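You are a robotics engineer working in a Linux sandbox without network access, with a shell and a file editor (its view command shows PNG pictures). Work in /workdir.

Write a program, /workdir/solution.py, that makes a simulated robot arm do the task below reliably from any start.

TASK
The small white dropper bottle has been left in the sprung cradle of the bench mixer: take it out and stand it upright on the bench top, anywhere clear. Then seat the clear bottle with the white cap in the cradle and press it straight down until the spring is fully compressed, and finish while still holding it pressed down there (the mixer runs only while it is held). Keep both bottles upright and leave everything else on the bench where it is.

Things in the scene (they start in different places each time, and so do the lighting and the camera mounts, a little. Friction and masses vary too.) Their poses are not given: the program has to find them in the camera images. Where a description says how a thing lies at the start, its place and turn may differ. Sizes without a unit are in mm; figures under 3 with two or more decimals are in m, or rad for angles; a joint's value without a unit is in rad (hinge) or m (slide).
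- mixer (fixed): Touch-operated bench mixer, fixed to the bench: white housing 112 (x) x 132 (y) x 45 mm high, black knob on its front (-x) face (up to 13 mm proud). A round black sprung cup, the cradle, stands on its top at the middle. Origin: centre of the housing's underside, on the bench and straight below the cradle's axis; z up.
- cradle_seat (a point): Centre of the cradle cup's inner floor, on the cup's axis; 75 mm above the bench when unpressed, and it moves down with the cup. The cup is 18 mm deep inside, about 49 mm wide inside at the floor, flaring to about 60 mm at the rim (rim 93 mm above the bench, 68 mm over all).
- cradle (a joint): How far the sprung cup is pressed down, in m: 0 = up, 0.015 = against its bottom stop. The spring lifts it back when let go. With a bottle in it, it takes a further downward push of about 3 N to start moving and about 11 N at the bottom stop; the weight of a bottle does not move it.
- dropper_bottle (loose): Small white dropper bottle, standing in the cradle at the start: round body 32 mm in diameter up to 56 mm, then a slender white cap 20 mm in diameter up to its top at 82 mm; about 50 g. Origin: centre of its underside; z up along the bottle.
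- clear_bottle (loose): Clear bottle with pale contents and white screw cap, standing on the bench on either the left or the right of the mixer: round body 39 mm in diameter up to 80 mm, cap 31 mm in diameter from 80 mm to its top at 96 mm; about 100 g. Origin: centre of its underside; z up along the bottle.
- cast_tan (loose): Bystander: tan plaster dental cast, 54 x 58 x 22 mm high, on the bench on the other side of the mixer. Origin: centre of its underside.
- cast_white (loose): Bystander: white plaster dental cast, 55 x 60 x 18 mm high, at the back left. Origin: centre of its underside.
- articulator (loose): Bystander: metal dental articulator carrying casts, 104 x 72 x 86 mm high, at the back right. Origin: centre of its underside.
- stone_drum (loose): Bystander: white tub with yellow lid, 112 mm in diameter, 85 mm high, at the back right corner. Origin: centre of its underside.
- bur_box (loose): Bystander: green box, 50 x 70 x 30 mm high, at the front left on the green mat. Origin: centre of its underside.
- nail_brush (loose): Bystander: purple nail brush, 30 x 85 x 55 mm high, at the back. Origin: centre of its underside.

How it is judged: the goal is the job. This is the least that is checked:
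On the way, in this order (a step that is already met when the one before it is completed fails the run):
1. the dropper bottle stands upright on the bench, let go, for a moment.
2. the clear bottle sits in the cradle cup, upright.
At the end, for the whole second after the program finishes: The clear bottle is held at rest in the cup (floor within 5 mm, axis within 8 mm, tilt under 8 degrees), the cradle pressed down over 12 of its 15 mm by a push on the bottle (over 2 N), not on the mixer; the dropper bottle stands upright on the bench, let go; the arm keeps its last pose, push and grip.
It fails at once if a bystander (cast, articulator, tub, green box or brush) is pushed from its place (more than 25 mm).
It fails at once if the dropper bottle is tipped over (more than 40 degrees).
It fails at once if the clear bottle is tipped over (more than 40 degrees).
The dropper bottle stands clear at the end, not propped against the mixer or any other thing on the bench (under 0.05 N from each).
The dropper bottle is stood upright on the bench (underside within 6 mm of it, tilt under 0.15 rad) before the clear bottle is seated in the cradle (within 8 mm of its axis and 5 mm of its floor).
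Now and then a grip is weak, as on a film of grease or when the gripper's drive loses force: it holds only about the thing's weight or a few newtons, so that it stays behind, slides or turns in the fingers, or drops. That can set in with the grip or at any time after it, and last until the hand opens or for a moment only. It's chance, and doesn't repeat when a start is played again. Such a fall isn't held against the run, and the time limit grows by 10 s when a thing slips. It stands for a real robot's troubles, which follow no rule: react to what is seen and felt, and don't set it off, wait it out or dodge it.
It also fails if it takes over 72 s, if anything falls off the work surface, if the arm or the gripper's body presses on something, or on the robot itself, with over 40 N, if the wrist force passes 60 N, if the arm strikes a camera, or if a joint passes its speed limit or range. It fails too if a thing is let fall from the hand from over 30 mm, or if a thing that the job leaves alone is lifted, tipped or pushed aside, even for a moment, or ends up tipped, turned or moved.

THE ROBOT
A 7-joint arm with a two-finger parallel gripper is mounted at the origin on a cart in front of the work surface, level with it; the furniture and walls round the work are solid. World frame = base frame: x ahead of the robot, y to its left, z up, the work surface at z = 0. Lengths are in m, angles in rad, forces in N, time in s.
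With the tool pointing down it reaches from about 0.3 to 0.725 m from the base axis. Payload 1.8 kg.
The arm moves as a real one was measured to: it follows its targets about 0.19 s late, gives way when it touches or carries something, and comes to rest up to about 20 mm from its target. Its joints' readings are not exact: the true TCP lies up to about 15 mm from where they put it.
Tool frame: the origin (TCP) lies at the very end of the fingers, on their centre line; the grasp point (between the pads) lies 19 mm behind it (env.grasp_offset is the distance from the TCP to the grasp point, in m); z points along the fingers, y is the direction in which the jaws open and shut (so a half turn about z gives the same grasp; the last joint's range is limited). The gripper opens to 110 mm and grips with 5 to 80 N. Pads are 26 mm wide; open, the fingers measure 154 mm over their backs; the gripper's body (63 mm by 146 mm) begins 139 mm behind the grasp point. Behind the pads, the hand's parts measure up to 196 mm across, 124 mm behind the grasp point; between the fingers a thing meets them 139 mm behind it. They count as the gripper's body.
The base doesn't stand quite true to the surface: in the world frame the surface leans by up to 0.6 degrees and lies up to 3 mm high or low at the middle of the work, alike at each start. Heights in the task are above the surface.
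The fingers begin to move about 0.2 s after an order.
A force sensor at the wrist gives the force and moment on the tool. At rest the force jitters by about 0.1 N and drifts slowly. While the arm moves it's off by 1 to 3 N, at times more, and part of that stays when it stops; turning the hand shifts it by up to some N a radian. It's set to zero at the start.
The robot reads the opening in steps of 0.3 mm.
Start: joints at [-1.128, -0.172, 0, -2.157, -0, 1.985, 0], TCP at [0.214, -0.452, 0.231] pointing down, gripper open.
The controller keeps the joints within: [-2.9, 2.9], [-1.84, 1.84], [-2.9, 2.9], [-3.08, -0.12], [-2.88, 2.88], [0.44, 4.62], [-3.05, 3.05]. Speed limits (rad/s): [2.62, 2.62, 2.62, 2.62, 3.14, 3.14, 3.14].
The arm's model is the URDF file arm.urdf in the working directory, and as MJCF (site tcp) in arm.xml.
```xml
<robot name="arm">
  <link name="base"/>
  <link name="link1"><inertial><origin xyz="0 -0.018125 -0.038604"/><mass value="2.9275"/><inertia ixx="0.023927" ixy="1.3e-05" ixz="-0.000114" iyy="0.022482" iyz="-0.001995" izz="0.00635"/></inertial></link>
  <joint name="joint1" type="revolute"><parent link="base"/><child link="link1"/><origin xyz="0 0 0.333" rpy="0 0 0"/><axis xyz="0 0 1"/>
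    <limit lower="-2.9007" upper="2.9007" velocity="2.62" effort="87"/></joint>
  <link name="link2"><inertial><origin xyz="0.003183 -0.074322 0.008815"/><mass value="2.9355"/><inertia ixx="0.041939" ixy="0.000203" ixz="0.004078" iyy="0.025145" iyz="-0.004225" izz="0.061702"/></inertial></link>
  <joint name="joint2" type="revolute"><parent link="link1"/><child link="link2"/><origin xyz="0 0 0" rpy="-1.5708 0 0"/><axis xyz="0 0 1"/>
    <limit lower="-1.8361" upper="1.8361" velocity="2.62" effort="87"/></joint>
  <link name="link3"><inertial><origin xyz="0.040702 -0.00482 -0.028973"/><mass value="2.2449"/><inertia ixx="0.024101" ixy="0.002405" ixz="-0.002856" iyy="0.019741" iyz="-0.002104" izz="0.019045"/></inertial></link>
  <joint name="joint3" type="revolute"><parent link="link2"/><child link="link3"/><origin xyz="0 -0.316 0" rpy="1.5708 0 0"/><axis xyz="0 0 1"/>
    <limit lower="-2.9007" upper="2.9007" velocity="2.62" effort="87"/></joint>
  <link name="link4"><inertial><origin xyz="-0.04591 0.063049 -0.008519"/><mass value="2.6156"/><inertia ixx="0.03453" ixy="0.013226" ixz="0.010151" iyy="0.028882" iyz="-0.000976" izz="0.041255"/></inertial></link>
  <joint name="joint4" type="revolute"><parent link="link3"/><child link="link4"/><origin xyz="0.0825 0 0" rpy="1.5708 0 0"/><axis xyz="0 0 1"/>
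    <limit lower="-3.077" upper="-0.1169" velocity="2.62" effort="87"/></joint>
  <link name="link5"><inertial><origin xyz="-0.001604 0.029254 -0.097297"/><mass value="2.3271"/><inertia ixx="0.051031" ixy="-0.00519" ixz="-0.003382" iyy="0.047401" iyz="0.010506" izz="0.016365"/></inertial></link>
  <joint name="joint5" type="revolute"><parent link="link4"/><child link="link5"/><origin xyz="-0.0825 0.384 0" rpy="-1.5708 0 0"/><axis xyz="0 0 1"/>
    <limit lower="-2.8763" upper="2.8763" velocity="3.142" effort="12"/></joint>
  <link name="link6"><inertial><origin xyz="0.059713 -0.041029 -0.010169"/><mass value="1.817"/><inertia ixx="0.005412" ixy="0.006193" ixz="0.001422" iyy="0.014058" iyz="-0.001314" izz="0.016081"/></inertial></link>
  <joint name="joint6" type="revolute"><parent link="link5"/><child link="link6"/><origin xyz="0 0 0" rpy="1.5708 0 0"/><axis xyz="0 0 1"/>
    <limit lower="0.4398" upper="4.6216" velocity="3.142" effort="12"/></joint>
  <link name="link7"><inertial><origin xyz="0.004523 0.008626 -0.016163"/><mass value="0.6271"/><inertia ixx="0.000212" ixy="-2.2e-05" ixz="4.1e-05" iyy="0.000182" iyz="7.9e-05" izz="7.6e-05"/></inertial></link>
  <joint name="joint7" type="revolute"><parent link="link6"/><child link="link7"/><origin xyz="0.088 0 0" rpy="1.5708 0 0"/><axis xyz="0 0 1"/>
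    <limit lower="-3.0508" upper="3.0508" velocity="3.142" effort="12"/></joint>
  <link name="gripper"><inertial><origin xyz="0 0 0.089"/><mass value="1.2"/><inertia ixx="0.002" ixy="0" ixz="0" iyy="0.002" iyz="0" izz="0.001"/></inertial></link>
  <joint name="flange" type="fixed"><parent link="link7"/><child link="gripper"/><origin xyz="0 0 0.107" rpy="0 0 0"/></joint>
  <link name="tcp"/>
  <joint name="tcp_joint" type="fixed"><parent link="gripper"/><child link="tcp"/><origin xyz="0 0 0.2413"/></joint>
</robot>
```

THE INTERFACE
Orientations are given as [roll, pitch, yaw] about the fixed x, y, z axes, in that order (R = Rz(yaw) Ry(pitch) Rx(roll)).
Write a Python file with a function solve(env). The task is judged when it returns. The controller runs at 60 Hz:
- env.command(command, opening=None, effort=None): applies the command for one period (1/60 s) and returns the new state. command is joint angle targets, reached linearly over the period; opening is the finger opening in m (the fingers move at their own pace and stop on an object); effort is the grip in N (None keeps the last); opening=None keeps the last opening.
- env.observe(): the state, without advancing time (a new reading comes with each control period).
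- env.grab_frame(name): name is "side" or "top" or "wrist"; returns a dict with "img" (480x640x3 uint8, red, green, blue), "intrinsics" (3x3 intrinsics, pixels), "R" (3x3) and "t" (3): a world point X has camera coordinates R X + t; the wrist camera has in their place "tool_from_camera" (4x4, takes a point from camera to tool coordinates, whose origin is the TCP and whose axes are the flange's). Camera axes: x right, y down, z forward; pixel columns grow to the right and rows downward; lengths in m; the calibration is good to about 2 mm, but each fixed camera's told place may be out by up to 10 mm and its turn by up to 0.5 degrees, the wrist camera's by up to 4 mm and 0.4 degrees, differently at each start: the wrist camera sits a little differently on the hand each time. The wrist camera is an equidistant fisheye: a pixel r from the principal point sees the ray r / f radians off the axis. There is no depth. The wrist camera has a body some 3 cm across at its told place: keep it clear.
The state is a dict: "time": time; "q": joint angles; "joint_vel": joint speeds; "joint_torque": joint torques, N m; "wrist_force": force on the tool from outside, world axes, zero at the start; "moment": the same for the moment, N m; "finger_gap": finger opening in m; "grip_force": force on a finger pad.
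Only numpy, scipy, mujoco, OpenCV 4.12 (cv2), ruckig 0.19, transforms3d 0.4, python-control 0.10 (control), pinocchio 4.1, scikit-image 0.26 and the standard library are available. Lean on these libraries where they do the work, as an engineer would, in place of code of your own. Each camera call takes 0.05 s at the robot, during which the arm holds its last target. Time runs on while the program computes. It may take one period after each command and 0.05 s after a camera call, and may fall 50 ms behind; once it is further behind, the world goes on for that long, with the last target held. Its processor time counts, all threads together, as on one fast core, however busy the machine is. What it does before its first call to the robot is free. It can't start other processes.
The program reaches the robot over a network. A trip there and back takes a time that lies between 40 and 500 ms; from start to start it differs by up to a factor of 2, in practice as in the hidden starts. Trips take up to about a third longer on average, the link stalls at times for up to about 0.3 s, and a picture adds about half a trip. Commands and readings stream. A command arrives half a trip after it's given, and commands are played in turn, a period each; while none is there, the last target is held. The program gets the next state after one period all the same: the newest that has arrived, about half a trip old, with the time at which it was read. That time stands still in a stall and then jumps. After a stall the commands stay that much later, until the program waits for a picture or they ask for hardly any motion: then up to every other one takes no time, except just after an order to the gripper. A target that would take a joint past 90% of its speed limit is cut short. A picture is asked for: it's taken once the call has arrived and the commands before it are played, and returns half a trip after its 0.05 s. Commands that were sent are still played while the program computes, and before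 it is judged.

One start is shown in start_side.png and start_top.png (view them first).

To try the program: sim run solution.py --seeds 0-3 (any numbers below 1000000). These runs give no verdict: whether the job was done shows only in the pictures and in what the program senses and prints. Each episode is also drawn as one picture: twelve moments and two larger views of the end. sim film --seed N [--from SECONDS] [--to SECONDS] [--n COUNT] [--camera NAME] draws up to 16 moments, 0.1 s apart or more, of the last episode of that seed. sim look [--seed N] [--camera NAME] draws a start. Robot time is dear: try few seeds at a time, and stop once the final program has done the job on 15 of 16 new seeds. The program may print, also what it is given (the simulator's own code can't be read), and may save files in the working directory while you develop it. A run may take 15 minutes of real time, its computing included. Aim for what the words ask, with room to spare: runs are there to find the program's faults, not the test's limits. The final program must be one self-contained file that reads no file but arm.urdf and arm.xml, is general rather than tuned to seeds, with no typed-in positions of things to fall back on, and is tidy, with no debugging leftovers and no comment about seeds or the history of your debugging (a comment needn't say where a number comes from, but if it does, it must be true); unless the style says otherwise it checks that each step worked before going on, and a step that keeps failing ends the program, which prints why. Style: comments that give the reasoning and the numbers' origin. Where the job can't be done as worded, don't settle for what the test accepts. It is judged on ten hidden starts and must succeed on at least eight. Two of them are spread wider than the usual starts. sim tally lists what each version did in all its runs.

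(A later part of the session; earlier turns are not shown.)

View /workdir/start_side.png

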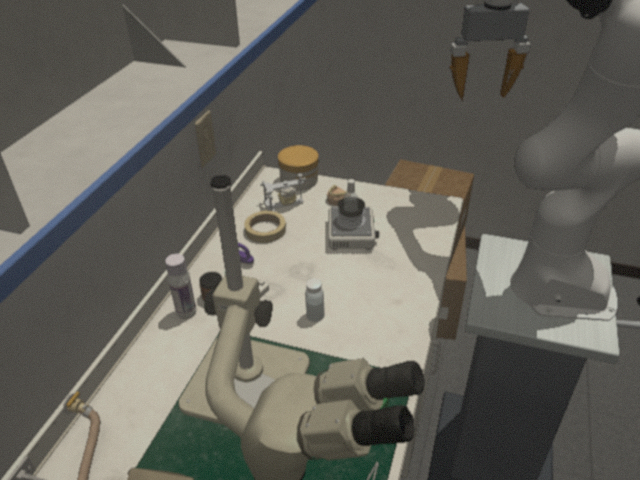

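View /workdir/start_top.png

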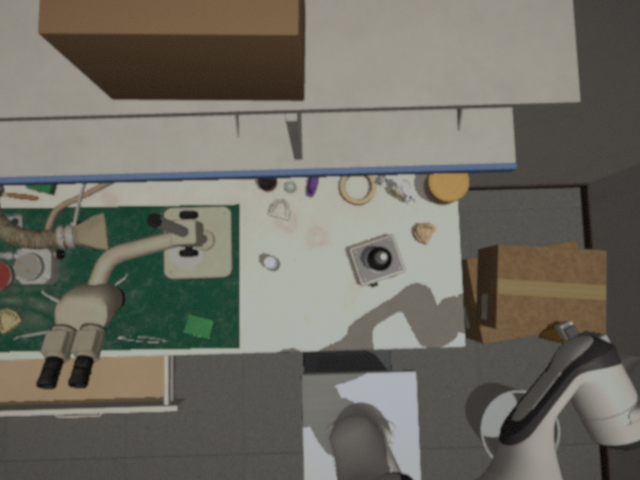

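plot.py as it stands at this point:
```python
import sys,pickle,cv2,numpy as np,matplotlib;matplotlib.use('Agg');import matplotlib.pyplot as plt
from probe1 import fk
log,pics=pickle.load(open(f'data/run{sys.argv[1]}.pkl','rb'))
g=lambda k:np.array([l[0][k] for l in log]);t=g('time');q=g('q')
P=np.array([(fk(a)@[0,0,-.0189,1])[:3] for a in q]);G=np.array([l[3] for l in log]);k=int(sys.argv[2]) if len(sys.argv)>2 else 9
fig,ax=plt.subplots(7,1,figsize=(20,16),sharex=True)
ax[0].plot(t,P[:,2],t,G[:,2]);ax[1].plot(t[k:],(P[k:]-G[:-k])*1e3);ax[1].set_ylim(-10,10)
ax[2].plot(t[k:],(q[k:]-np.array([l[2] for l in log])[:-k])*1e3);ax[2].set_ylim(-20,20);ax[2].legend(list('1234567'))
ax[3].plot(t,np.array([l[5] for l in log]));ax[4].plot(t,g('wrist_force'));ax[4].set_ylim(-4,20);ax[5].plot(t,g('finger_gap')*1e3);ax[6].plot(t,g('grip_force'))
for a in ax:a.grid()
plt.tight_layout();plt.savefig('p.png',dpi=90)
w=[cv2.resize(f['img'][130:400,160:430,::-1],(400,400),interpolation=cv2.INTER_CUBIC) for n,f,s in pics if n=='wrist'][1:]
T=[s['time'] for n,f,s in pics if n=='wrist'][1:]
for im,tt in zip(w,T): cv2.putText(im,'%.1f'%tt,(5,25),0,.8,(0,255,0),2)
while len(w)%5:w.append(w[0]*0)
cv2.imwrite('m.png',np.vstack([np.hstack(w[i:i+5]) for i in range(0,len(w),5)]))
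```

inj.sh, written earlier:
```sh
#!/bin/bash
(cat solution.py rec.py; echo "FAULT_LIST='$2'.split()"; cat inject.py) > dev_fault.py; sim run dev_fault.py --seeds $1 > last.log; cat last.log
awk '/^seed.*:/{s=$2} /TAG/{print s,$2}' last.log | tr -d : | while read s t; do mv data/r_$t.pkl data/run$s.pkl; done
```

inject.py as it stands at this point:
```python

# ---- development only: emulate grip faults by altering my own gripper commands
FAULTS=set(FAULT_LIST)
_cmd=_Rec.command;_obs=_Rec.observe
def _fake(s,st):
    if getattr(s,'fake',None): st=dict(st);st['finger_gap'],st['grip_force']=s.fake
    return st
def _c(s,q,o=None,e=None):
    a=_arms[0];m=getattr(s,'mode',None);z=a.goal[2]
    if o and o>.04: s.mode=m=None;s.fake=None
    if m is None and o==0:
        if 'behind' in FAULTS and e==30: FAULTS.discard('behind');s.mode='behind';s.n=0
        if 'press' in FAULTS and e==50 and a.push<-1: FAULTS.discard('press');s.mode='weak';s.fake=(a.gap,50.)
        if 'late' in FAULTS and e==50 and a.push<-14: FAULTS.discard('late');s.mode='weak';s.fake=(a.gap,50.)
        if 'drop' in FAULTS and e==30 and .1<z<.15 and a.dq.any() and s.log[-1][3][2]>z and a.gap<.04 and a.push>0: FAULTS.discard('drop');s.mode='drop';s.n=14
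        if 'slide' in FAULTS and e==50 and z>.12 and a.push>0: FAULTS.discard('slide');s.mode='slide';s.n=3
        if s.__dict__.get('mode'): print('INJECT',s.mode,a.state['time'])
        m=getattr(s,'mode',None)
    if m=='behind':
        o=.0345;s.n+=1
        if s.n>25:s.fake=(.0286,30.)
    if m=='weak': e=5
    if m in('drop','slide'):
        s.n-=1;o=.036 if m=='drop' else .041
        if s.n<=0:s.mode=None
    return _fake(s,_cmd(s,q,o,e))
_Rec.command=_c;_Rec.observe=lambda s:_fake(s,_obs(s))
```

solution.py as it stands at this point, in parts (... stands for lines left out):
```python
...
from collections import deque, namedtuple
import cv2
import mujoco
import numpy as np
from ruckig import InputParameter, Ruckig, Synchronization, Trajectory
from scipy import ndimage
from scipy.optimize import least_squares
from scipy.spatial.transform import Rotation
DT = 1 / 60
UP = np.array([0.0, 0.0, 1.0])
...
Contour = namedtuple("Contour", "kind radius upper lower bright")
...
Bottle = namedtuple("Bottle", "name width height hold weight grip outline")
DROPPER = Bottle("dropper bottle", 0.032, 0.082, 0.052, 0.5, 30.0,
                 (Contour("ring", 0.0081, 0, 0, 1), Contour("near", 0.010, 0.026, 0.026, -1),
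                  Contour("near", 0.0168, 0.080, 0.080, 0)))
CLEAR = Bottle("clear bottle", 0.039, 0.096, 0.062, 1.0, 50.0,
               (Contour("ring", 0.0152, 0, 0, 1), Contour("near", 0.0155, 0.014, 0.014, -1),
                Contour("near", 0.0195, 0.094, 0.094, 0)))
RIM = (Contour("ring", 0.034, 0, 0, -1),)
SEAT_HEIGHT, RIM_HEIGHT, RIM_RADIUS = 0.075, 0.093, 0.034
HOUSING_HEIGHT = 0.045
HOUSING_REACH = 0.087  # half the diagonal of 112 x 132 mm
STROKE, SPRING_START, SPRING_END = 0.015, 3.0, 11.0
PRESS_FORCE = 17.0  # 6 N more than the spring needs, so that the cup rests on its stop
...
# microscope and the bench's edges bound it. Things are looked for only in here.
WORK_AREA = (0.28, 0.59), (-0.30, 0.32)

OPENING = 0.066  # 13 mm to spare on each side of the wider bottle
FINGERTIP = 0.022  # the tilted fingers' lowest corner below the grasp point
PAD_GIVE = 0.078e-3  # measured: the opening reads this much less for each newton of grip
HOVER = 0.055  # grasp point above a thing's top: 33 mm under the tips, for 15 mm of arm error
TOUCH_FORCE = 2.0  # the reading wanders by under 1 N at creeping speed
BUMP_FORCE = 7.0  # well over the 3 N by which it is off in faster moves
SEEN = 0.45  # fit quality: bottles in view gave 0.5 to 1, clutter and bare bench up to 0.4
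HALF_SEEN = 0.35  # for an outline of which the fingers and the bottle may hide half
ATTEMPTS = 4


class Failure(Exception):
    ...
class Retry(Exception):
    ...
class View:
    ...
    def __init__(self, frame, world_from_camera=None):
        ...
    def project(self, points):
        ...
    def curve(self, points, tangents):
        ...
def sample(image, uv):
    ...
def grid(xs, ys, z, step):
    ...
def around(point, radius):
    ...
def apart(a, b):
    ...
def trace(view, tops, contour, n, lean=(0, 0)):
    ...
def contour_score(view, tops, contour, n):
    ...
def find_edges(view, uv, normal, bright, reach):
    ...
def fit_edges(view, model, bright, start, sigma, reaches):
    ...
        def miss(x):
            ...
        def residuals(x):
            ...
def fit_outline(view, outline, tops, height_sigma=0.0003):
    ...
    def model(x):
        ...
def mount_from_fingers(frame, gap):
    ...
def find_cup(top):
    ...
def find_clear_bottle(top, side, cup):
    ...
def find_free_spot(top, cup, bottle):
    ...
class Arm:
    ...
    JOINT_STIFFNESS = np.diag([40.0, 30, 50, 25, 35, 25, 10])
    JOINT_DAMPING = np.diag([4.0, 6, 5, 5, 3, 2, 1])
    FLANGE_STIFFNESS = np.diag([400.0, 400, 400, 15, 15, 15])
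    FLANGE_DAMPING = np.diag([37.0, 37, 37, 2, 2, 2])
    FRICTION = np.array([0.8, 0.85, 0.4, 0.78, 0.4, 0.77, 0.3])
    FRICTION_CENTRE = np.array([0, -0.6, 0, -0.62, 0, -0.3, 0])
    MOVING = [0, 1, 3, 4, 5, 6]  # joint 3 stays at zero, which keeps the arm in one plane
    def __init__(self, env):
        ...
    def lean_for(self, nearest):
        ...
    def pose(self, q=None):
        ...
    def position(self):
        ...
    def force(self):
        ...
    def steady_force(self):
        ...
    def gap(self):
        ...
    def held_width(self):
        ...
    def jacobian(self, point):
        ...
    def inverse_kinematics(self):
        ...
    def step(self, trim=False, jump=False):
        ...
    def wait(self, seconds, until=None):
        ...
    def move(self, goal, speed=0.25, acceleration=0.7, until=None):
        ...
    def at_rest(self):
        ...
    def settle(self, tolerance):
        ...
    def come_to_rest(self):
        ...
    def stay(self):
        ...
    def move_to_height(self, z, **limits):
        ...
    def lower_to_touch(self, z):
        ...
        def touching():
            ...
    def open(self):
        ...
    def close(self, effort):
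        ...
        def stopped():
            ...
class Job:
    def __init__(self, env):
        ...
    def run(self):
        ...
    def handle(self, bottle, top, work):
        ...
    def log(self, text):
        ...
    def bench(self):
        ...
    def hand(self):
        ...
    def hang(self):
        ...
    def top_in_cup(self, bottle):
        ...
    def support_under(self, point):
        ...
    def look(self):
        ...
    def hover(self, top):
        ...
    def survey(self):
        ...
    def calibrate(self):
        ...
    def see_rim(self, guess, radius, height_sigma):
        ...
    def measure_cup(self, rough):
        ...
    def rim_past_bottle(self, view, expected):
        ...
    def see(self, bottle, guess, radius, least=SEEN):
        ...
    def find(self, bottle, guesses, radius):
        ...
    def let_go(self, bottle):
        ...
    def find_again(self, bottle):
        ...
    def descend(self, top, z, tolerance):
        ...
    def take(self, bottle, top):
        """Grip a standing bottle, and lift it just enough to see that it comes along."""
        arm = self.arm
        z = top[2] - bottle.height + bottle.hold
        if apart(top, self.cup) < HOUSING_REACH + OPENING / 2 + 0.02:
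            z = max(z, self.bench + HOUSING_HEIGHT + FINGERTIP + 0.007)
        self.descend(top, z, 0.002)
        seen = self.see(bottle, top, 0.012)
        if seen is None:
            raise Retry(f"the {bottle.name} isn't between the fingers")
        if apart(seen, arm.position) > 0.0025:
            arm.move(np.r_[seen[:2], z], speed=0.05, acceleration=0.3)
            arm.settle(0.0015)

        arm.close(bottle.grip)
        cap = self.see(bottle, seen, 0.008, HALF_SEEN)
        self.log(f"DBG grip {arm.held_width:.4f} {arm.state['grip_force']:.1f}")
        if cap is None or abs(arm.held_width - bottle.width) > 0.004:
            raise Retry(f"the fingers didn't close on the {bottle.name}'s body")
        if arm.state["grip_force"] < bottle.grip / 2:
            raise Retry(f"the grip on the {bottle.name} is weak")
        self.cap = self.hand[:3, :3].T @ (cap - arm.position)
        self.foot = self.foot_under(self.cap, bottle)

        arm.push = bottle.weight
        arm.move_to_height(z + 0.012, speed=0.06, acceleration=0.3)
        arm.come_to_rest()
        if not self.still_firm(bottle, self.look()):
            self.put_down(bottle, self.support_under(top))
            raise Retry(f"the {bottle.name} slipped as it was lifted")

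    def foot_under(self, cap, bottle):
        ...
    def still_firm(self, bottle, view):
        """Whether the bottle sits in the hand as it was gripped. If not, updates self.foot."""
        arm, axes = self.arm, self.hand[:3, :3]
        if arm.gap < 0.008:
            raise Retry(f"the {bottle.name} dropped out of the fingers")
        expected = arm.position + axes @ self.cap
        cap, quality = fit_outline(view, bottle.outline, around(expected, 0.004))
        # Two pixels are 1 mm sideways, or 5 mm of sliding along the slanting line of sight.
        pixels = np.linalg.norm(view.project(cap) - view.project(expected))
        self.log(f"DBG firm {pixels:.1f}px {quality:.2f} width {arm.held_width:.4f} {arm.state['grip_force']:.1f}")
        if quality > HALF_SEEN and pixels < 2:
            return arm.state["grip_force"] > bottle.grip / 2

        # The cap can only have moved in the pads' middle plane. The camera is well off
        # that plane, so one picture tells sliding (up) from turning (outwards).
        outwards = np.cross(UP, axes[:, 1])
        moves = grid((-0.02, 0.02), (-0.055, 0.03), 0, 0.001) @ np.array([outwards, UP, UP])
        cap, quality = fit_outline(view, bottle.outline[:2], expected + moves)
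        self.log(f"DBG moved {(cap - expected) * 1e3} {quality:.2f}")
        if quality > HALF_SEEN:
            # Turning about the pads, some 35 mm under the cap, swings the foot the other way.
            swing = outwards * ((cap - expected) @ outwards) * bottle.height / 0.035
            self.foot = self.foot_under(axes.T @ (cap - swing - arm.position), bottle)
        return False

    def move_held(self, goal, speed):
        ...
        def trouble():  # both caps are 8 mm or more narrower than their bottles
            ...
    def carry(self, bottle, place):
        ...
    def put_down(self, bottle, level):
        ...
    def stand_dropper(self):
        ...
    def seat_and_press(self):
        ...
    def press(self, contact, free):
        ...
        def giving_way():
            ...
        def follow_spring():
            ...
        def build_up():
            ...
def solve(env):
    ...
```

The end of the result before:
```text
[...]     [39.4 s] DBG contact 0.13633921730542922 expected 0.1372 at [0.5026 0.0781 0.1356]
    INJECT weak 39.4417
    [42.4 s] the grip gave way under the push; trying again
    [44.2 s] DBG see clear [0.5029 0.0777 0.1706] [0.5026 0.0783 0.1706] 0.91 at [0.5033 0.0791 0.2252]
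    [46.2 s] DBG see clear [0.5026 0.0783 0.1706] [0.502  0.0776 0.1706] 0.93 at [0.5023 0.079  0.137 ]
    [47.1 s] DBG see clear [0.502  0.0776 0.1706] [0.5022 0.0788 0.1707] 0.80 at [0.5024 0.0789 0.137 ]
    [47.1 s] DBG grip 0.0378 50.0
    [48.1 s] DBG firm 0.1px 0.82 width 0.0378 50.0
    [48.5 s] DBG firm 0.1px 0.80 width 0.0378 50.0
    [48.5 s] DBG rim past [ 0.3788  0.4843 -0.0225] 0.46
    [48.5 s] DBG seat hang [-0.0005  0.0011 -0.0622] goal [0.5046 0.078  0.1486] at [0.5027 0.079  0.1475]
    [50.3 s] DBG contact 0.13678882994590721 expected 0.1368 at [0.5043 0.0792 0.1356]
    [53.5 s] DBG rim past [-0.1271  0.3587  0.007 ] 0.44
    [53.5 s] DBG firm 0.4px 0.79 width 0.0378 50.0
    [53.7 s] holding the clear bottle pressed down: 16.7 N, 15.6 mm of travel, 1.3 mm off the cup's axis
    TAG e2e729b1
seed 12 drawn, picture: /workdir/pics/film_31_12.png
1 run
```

```bash
cd /workdir; python plot.py 12; sed -i 's/^PAD_GIVE = .*/PAD_GIVE = 0.09e-3  # the opening reads 0.07 to 0.13 mm less for each newton of grip (measured)/; s/abs(arm.held_width - bottle.width) > 0.004/abs(arm.held_width - bottle.width) > 0.0055/; s#bottle.grip / 2#WEAK_GRIP#' solution.py; sed -i 's/^TOUCH_FORCE = /WEAK_GRIP = 12.0  # sound grips read 18 N or more, those of a failing drive 3 to 6 N\nTOUCH_FORCE = /' solution.py; ./inj.sh 13 "drop slide"
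```

View /workdir/p.png

```text
seed 13: ran (17.61 s, 0.84 s of it while the program computed)
  peaks (forces smoothed over 0.04 s; joint_speed as a share of its limit): {'wrist_N': 1.71, 'joint_speed': 0.37}
  printed:
    [ 2.9 s] DBG rim [ 0.4999 -0.004   0.0914] 0.96
    [ 4.7 s] DBG rim [ 0.4982 -0.0022  0.093 ] 0.85
    [ 4.7 s] DBG wander [-0.0227  0.0241  0.0214] cup [ 0.4972 -0.0012  0.0931]
    [ 5.5 s] DBG see dropp [ 0.4972 -0.0012  0.1571] [ 0.491  -0.0022  0.1572] 0.89 at [ 0.497  -0.0003  0.1274]
    [ 7.1 s] DBG see dropp [ 0.491  -0.0022  0.1572] [ 0.4912 -0.0016  0.1573] 0.85 at [ 0.4913 -0.0023  0.1269]
    [ 7.1 s] DBG grip 0.0313 30.0
    [ 8.2 s] DBG firm 0.0px 0.85 width 0.0313 30.0
    INJECT drop 10.425
    [11.7 s] the dropper bottle dropped out of the fingers; trying again
    [13.3 s] DBG see dropp [ 0.3593 -0.0084  0.0821] [ 0.3502 -0.0171  0.0821] 0.08 at [ 0.3602 -0.0087  0.1375]
    [15.8 s] DBG again [(array([0.4912, 0.003 , 0.1571]), np.float64(0.24494678521727428)), (array([ 0.2889, -0.0459,  0.0821]), np.float64(0.14831385394885102))]
    Stopped: the dropper bottle has fallen over or out of sight.
    TAG 63d43494
seed 13 drawn, picture: /workdir/pics/film_32_13.png
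1 run
```

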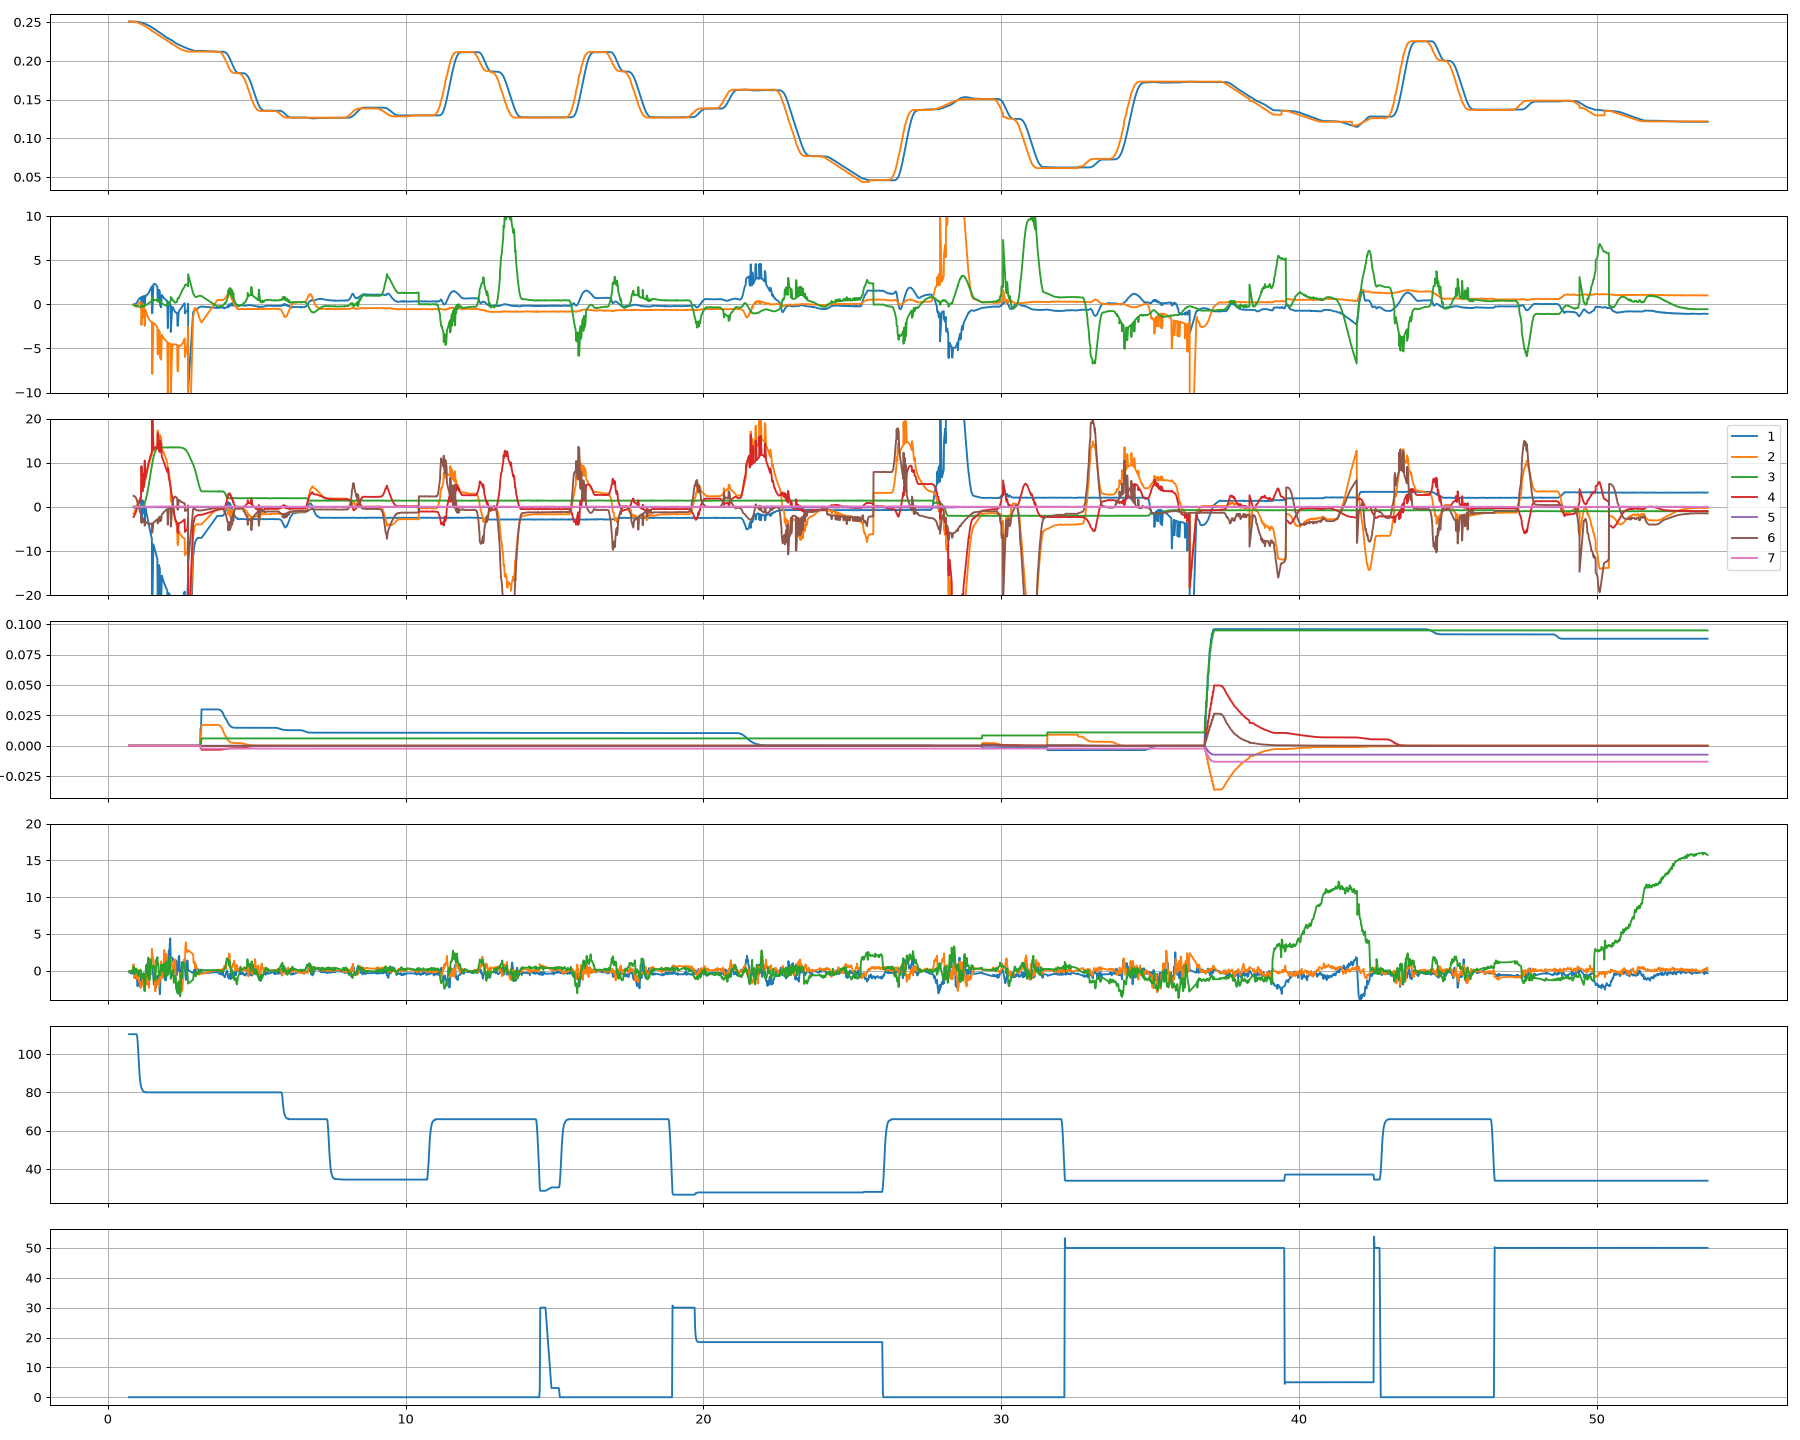

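```bash
cd /workdir; sim film --seed 13 --from 10.5 --to 12.0 --n 16 --camera wrist
```

```text
picture: /workdir/pics/part_1_13.png
```

View /workdir/pics/part_1_13.png

View /workdir/pics/film_32_13.png

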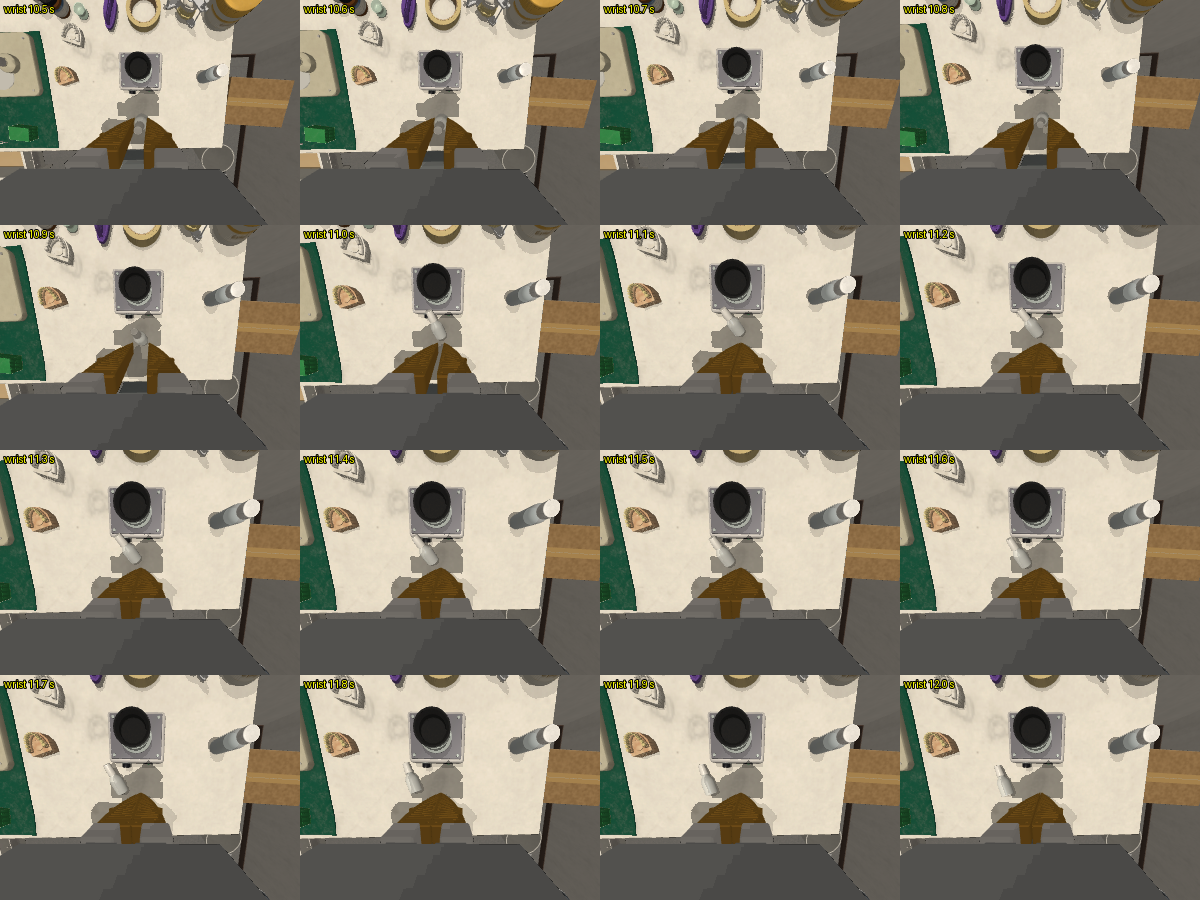

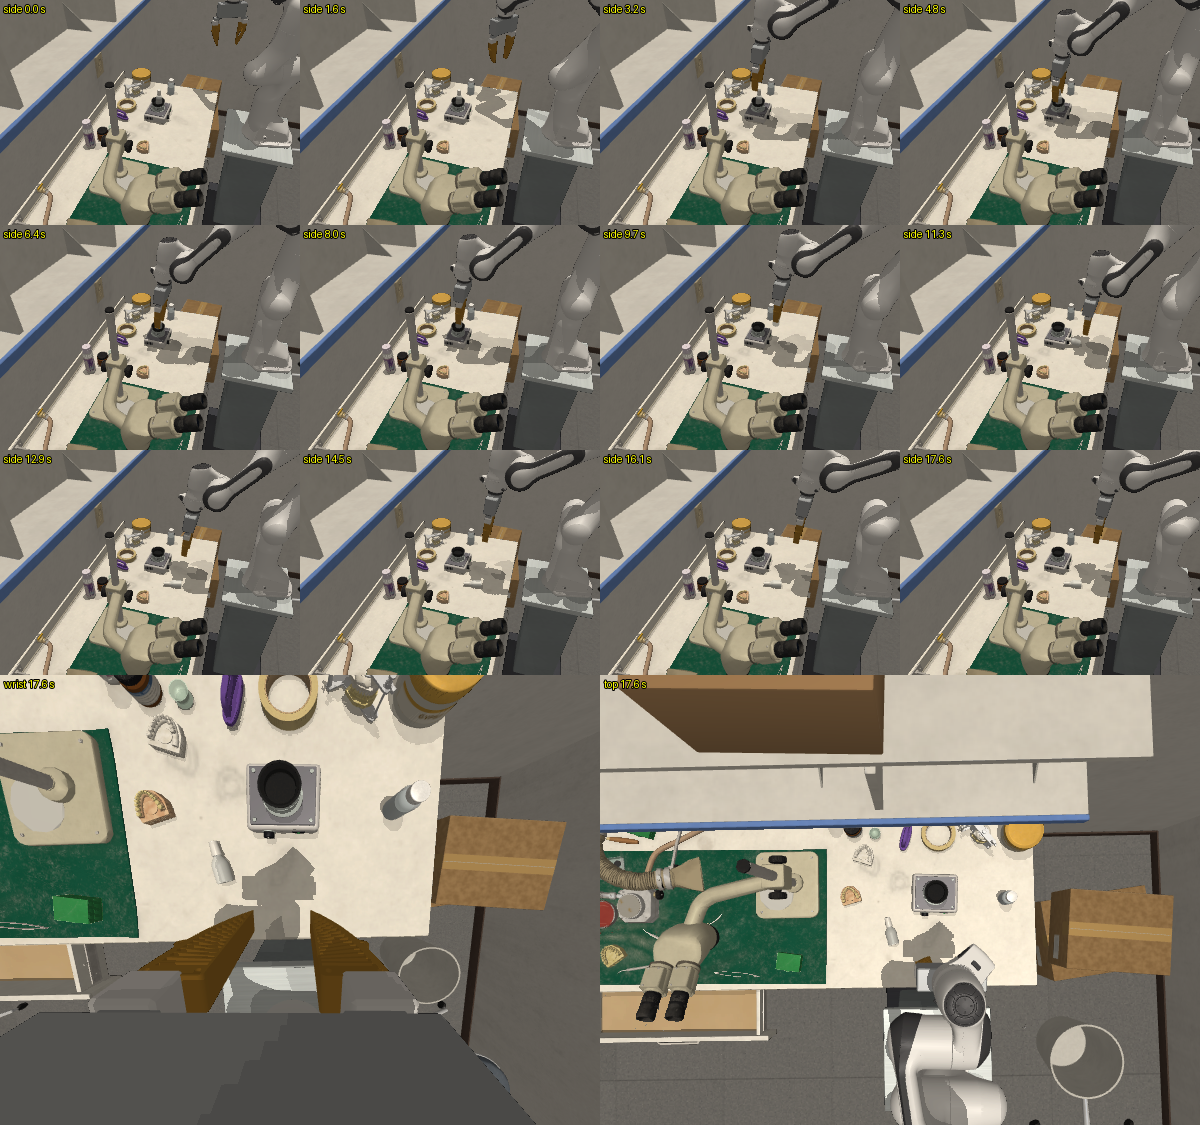

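```bash
cd /workdir; sed -i "s/if m=='weak': e=5/if m=='weak': e=5; o=.0388/" inject.py; ./inj.sh 15 "slide late" | grep -v "see dropp"; python plot.py 15
```

View /workdir/p.png

```text
seed 15: ran (61.43 s, 0.56 s of it while the program computed)
  peaks (forces smoothed over 0.04 s; joint_speed as a share of its limit): {'wrist_N': 15.63, 'joint_speed': 0.37}
  printed:
    [ 3.2 s] DBG rim [0.4866 0.0125 0.091 ] 0.95
    [ 5.1 s] DBG rim [0.4858 0.0135 0.0937] 0.96
    [ 5.1 s] DBG wander [-0.0104  0.013   0.0357] cup [0.4854 0.0141 0.0937]
    [ 7.7 s] DBG grip 0.0313 30.0
    [ 8.8 s] DBG firm 2.7px 0.79 width 0.0287 30.0
    [ 8.8 s] DBG moved [-0.8894  0.0135 -7.7803] 0.95
    [10.1 s] DBG put down 0.1292703406736699 expected 0.1352
    [10.2 s] the dropper bottle slipped as it was lifted; trying again
    [14.9 s] DBG grip 0.0290 30.0
    [15.9 s] DBG firm 0.1px 0.86 width 0.0290 30.0
    [19.3 s] DBG firm 0.7px 0.76 width 0.0290 30.0
    [21.0 s] DBG put down 0.05130477751198664 expected 0.0529
    [23.1 s] the dropper bottle stands on the bench
    [24.7 s] DBG see clear [ 0.4554 -0.2329  0.0967] [ 0.4563 -0.2417  0.0967] 0.82 at [ 0.4551 -0.2325  0.152 ]
    [26.9 s] DBG see clear [ 0.4563 -0.2417  0.0967] [ 0.4559 -0.2412  0.0965] 0.94 at [ 0.4558 -0.2412  0.0635]
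    [27.8 s] DBG see clear [ 0.4559 -0.2412  0.0965] [ 0.4565 -0.2405  0.0966] 0.82 at [ 0.4559 -0.2413  0.0636]
    [27.8 s] DBG grip 0.0384 50.0
    [28.9 s] DBG firm 0.2px 0.81 width 0.0384 50.0
    INJECT slide 29.4
    [32.3 s] DBG firm 1.7px 0.80 width 0.0384 50.0
    [32.3 s] DBG rim past [ 0.0071 -0.0308 -0.0256] 0.50
    [32.3 s] DBG seat hang [ 0.      0.0008 -0.0629] goal [0.4854 0.0132 0.1747] at [0.4844 0.0136 0.174 ]
    [34.2 s] DBG contact 0.13914154762000783 expected 0.1387 at [0.4851 0.0137 0.1387]
    INJECT weak 36.2
    [37.3 s] the grip gave way under the push; trying again
    [40.6 s] DBG see clear [0.485  0.0134 0.1717] [0.4841 0.0157 0.1717] 0.92 at [0.4855 0.0147 0.2264]
    [42.6 s] DBG see clear [0.4841 0.0157 0.1717] [0.4839 0.0161 0.1719] 0.92 at [0.4839 0.0159 0.138 ]
    [43.6 s] DBG see clear [0.4839 0.0161 0.1719] [0.4842 0.0168 0.1722] 0.84 at [0.484  0.0159 0.1379]
    [43.6 s] DBG grip 0.0371 16.9
    [44.7 s] DBG firm 1.3px 0.85 width 0.0371 16.9
    [45.1 s] DBG firm 1.3px 0.83 width 0.0371 16.9
    [45.1 s] DBG rim past [ 0.0388  0.2378 -0.0189] 0.48
    [45.1 s] DBG seat hang [ 0.0001  0.0008 -0.0617] goal [0.4854 0.0135 0.1497] at [0.4843 0.016  0.1488]
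    [46.7 s] DBG contact 0.1378576606775747 expected 0.1375 at [0.4867 0.0131 0.137 ]
    [47.7 s] the grip gave way under the push; trying again
    [50.5 s] DBG see clear [0.4854 0.0135 0.1717] [0.4866 0.0147 0.1717] 0.92 at [0.486  0.013  0.2264]
    [52.5 s] DBG see clear [0.4866 0.0147 0.1717] [0.4866 0.0147 0.172 ] 0.92 at [0.4864 0.015  0.138 ]
    [53.3 s] DBG see clear [0.4866 0.0147 0.172 ] [0.4868 0.016  0.1722] 0.85 at [0.4864 0.015  0.1379]
    [53.3 s] DBG grip 0.0384 49.9
    [54.4 s] DBG firm 0.2px 0.81 width 0.0384 49.9
    [54.7 s] DBG firm 0.3px 0.81 width 0.0384 49.9
    [54.7 s] DBG rim past [ 0.0502  0.0598 -0.033 ] 0.40
    [54.7 s] DBG seat hang [ 0.0003  0.0008 -0.0617] goal [0.4852 0.0133 0.1497] at [0.4868 0.015  0.1489]
    [56.4 s] DBG contact 0.1373931786840253 expected 0.1374 at [0.4851 0.0128 0.1369]
    [59.8 s] DBG rim past [-0.3256  0.1853  0.0681] 0.49
    [59.8 s] DBG firm 0.1px 0.82 width 0.0384 50.0
    [60.0 s] holding the clear bottle pressed down: 16.9 N, 15.1 mm of travel, 0.8 mm off the cup's axis
    TAG be2877a6
seed 15 drawn, picture: /workdir/pics/film_33_15.png
1 run
```

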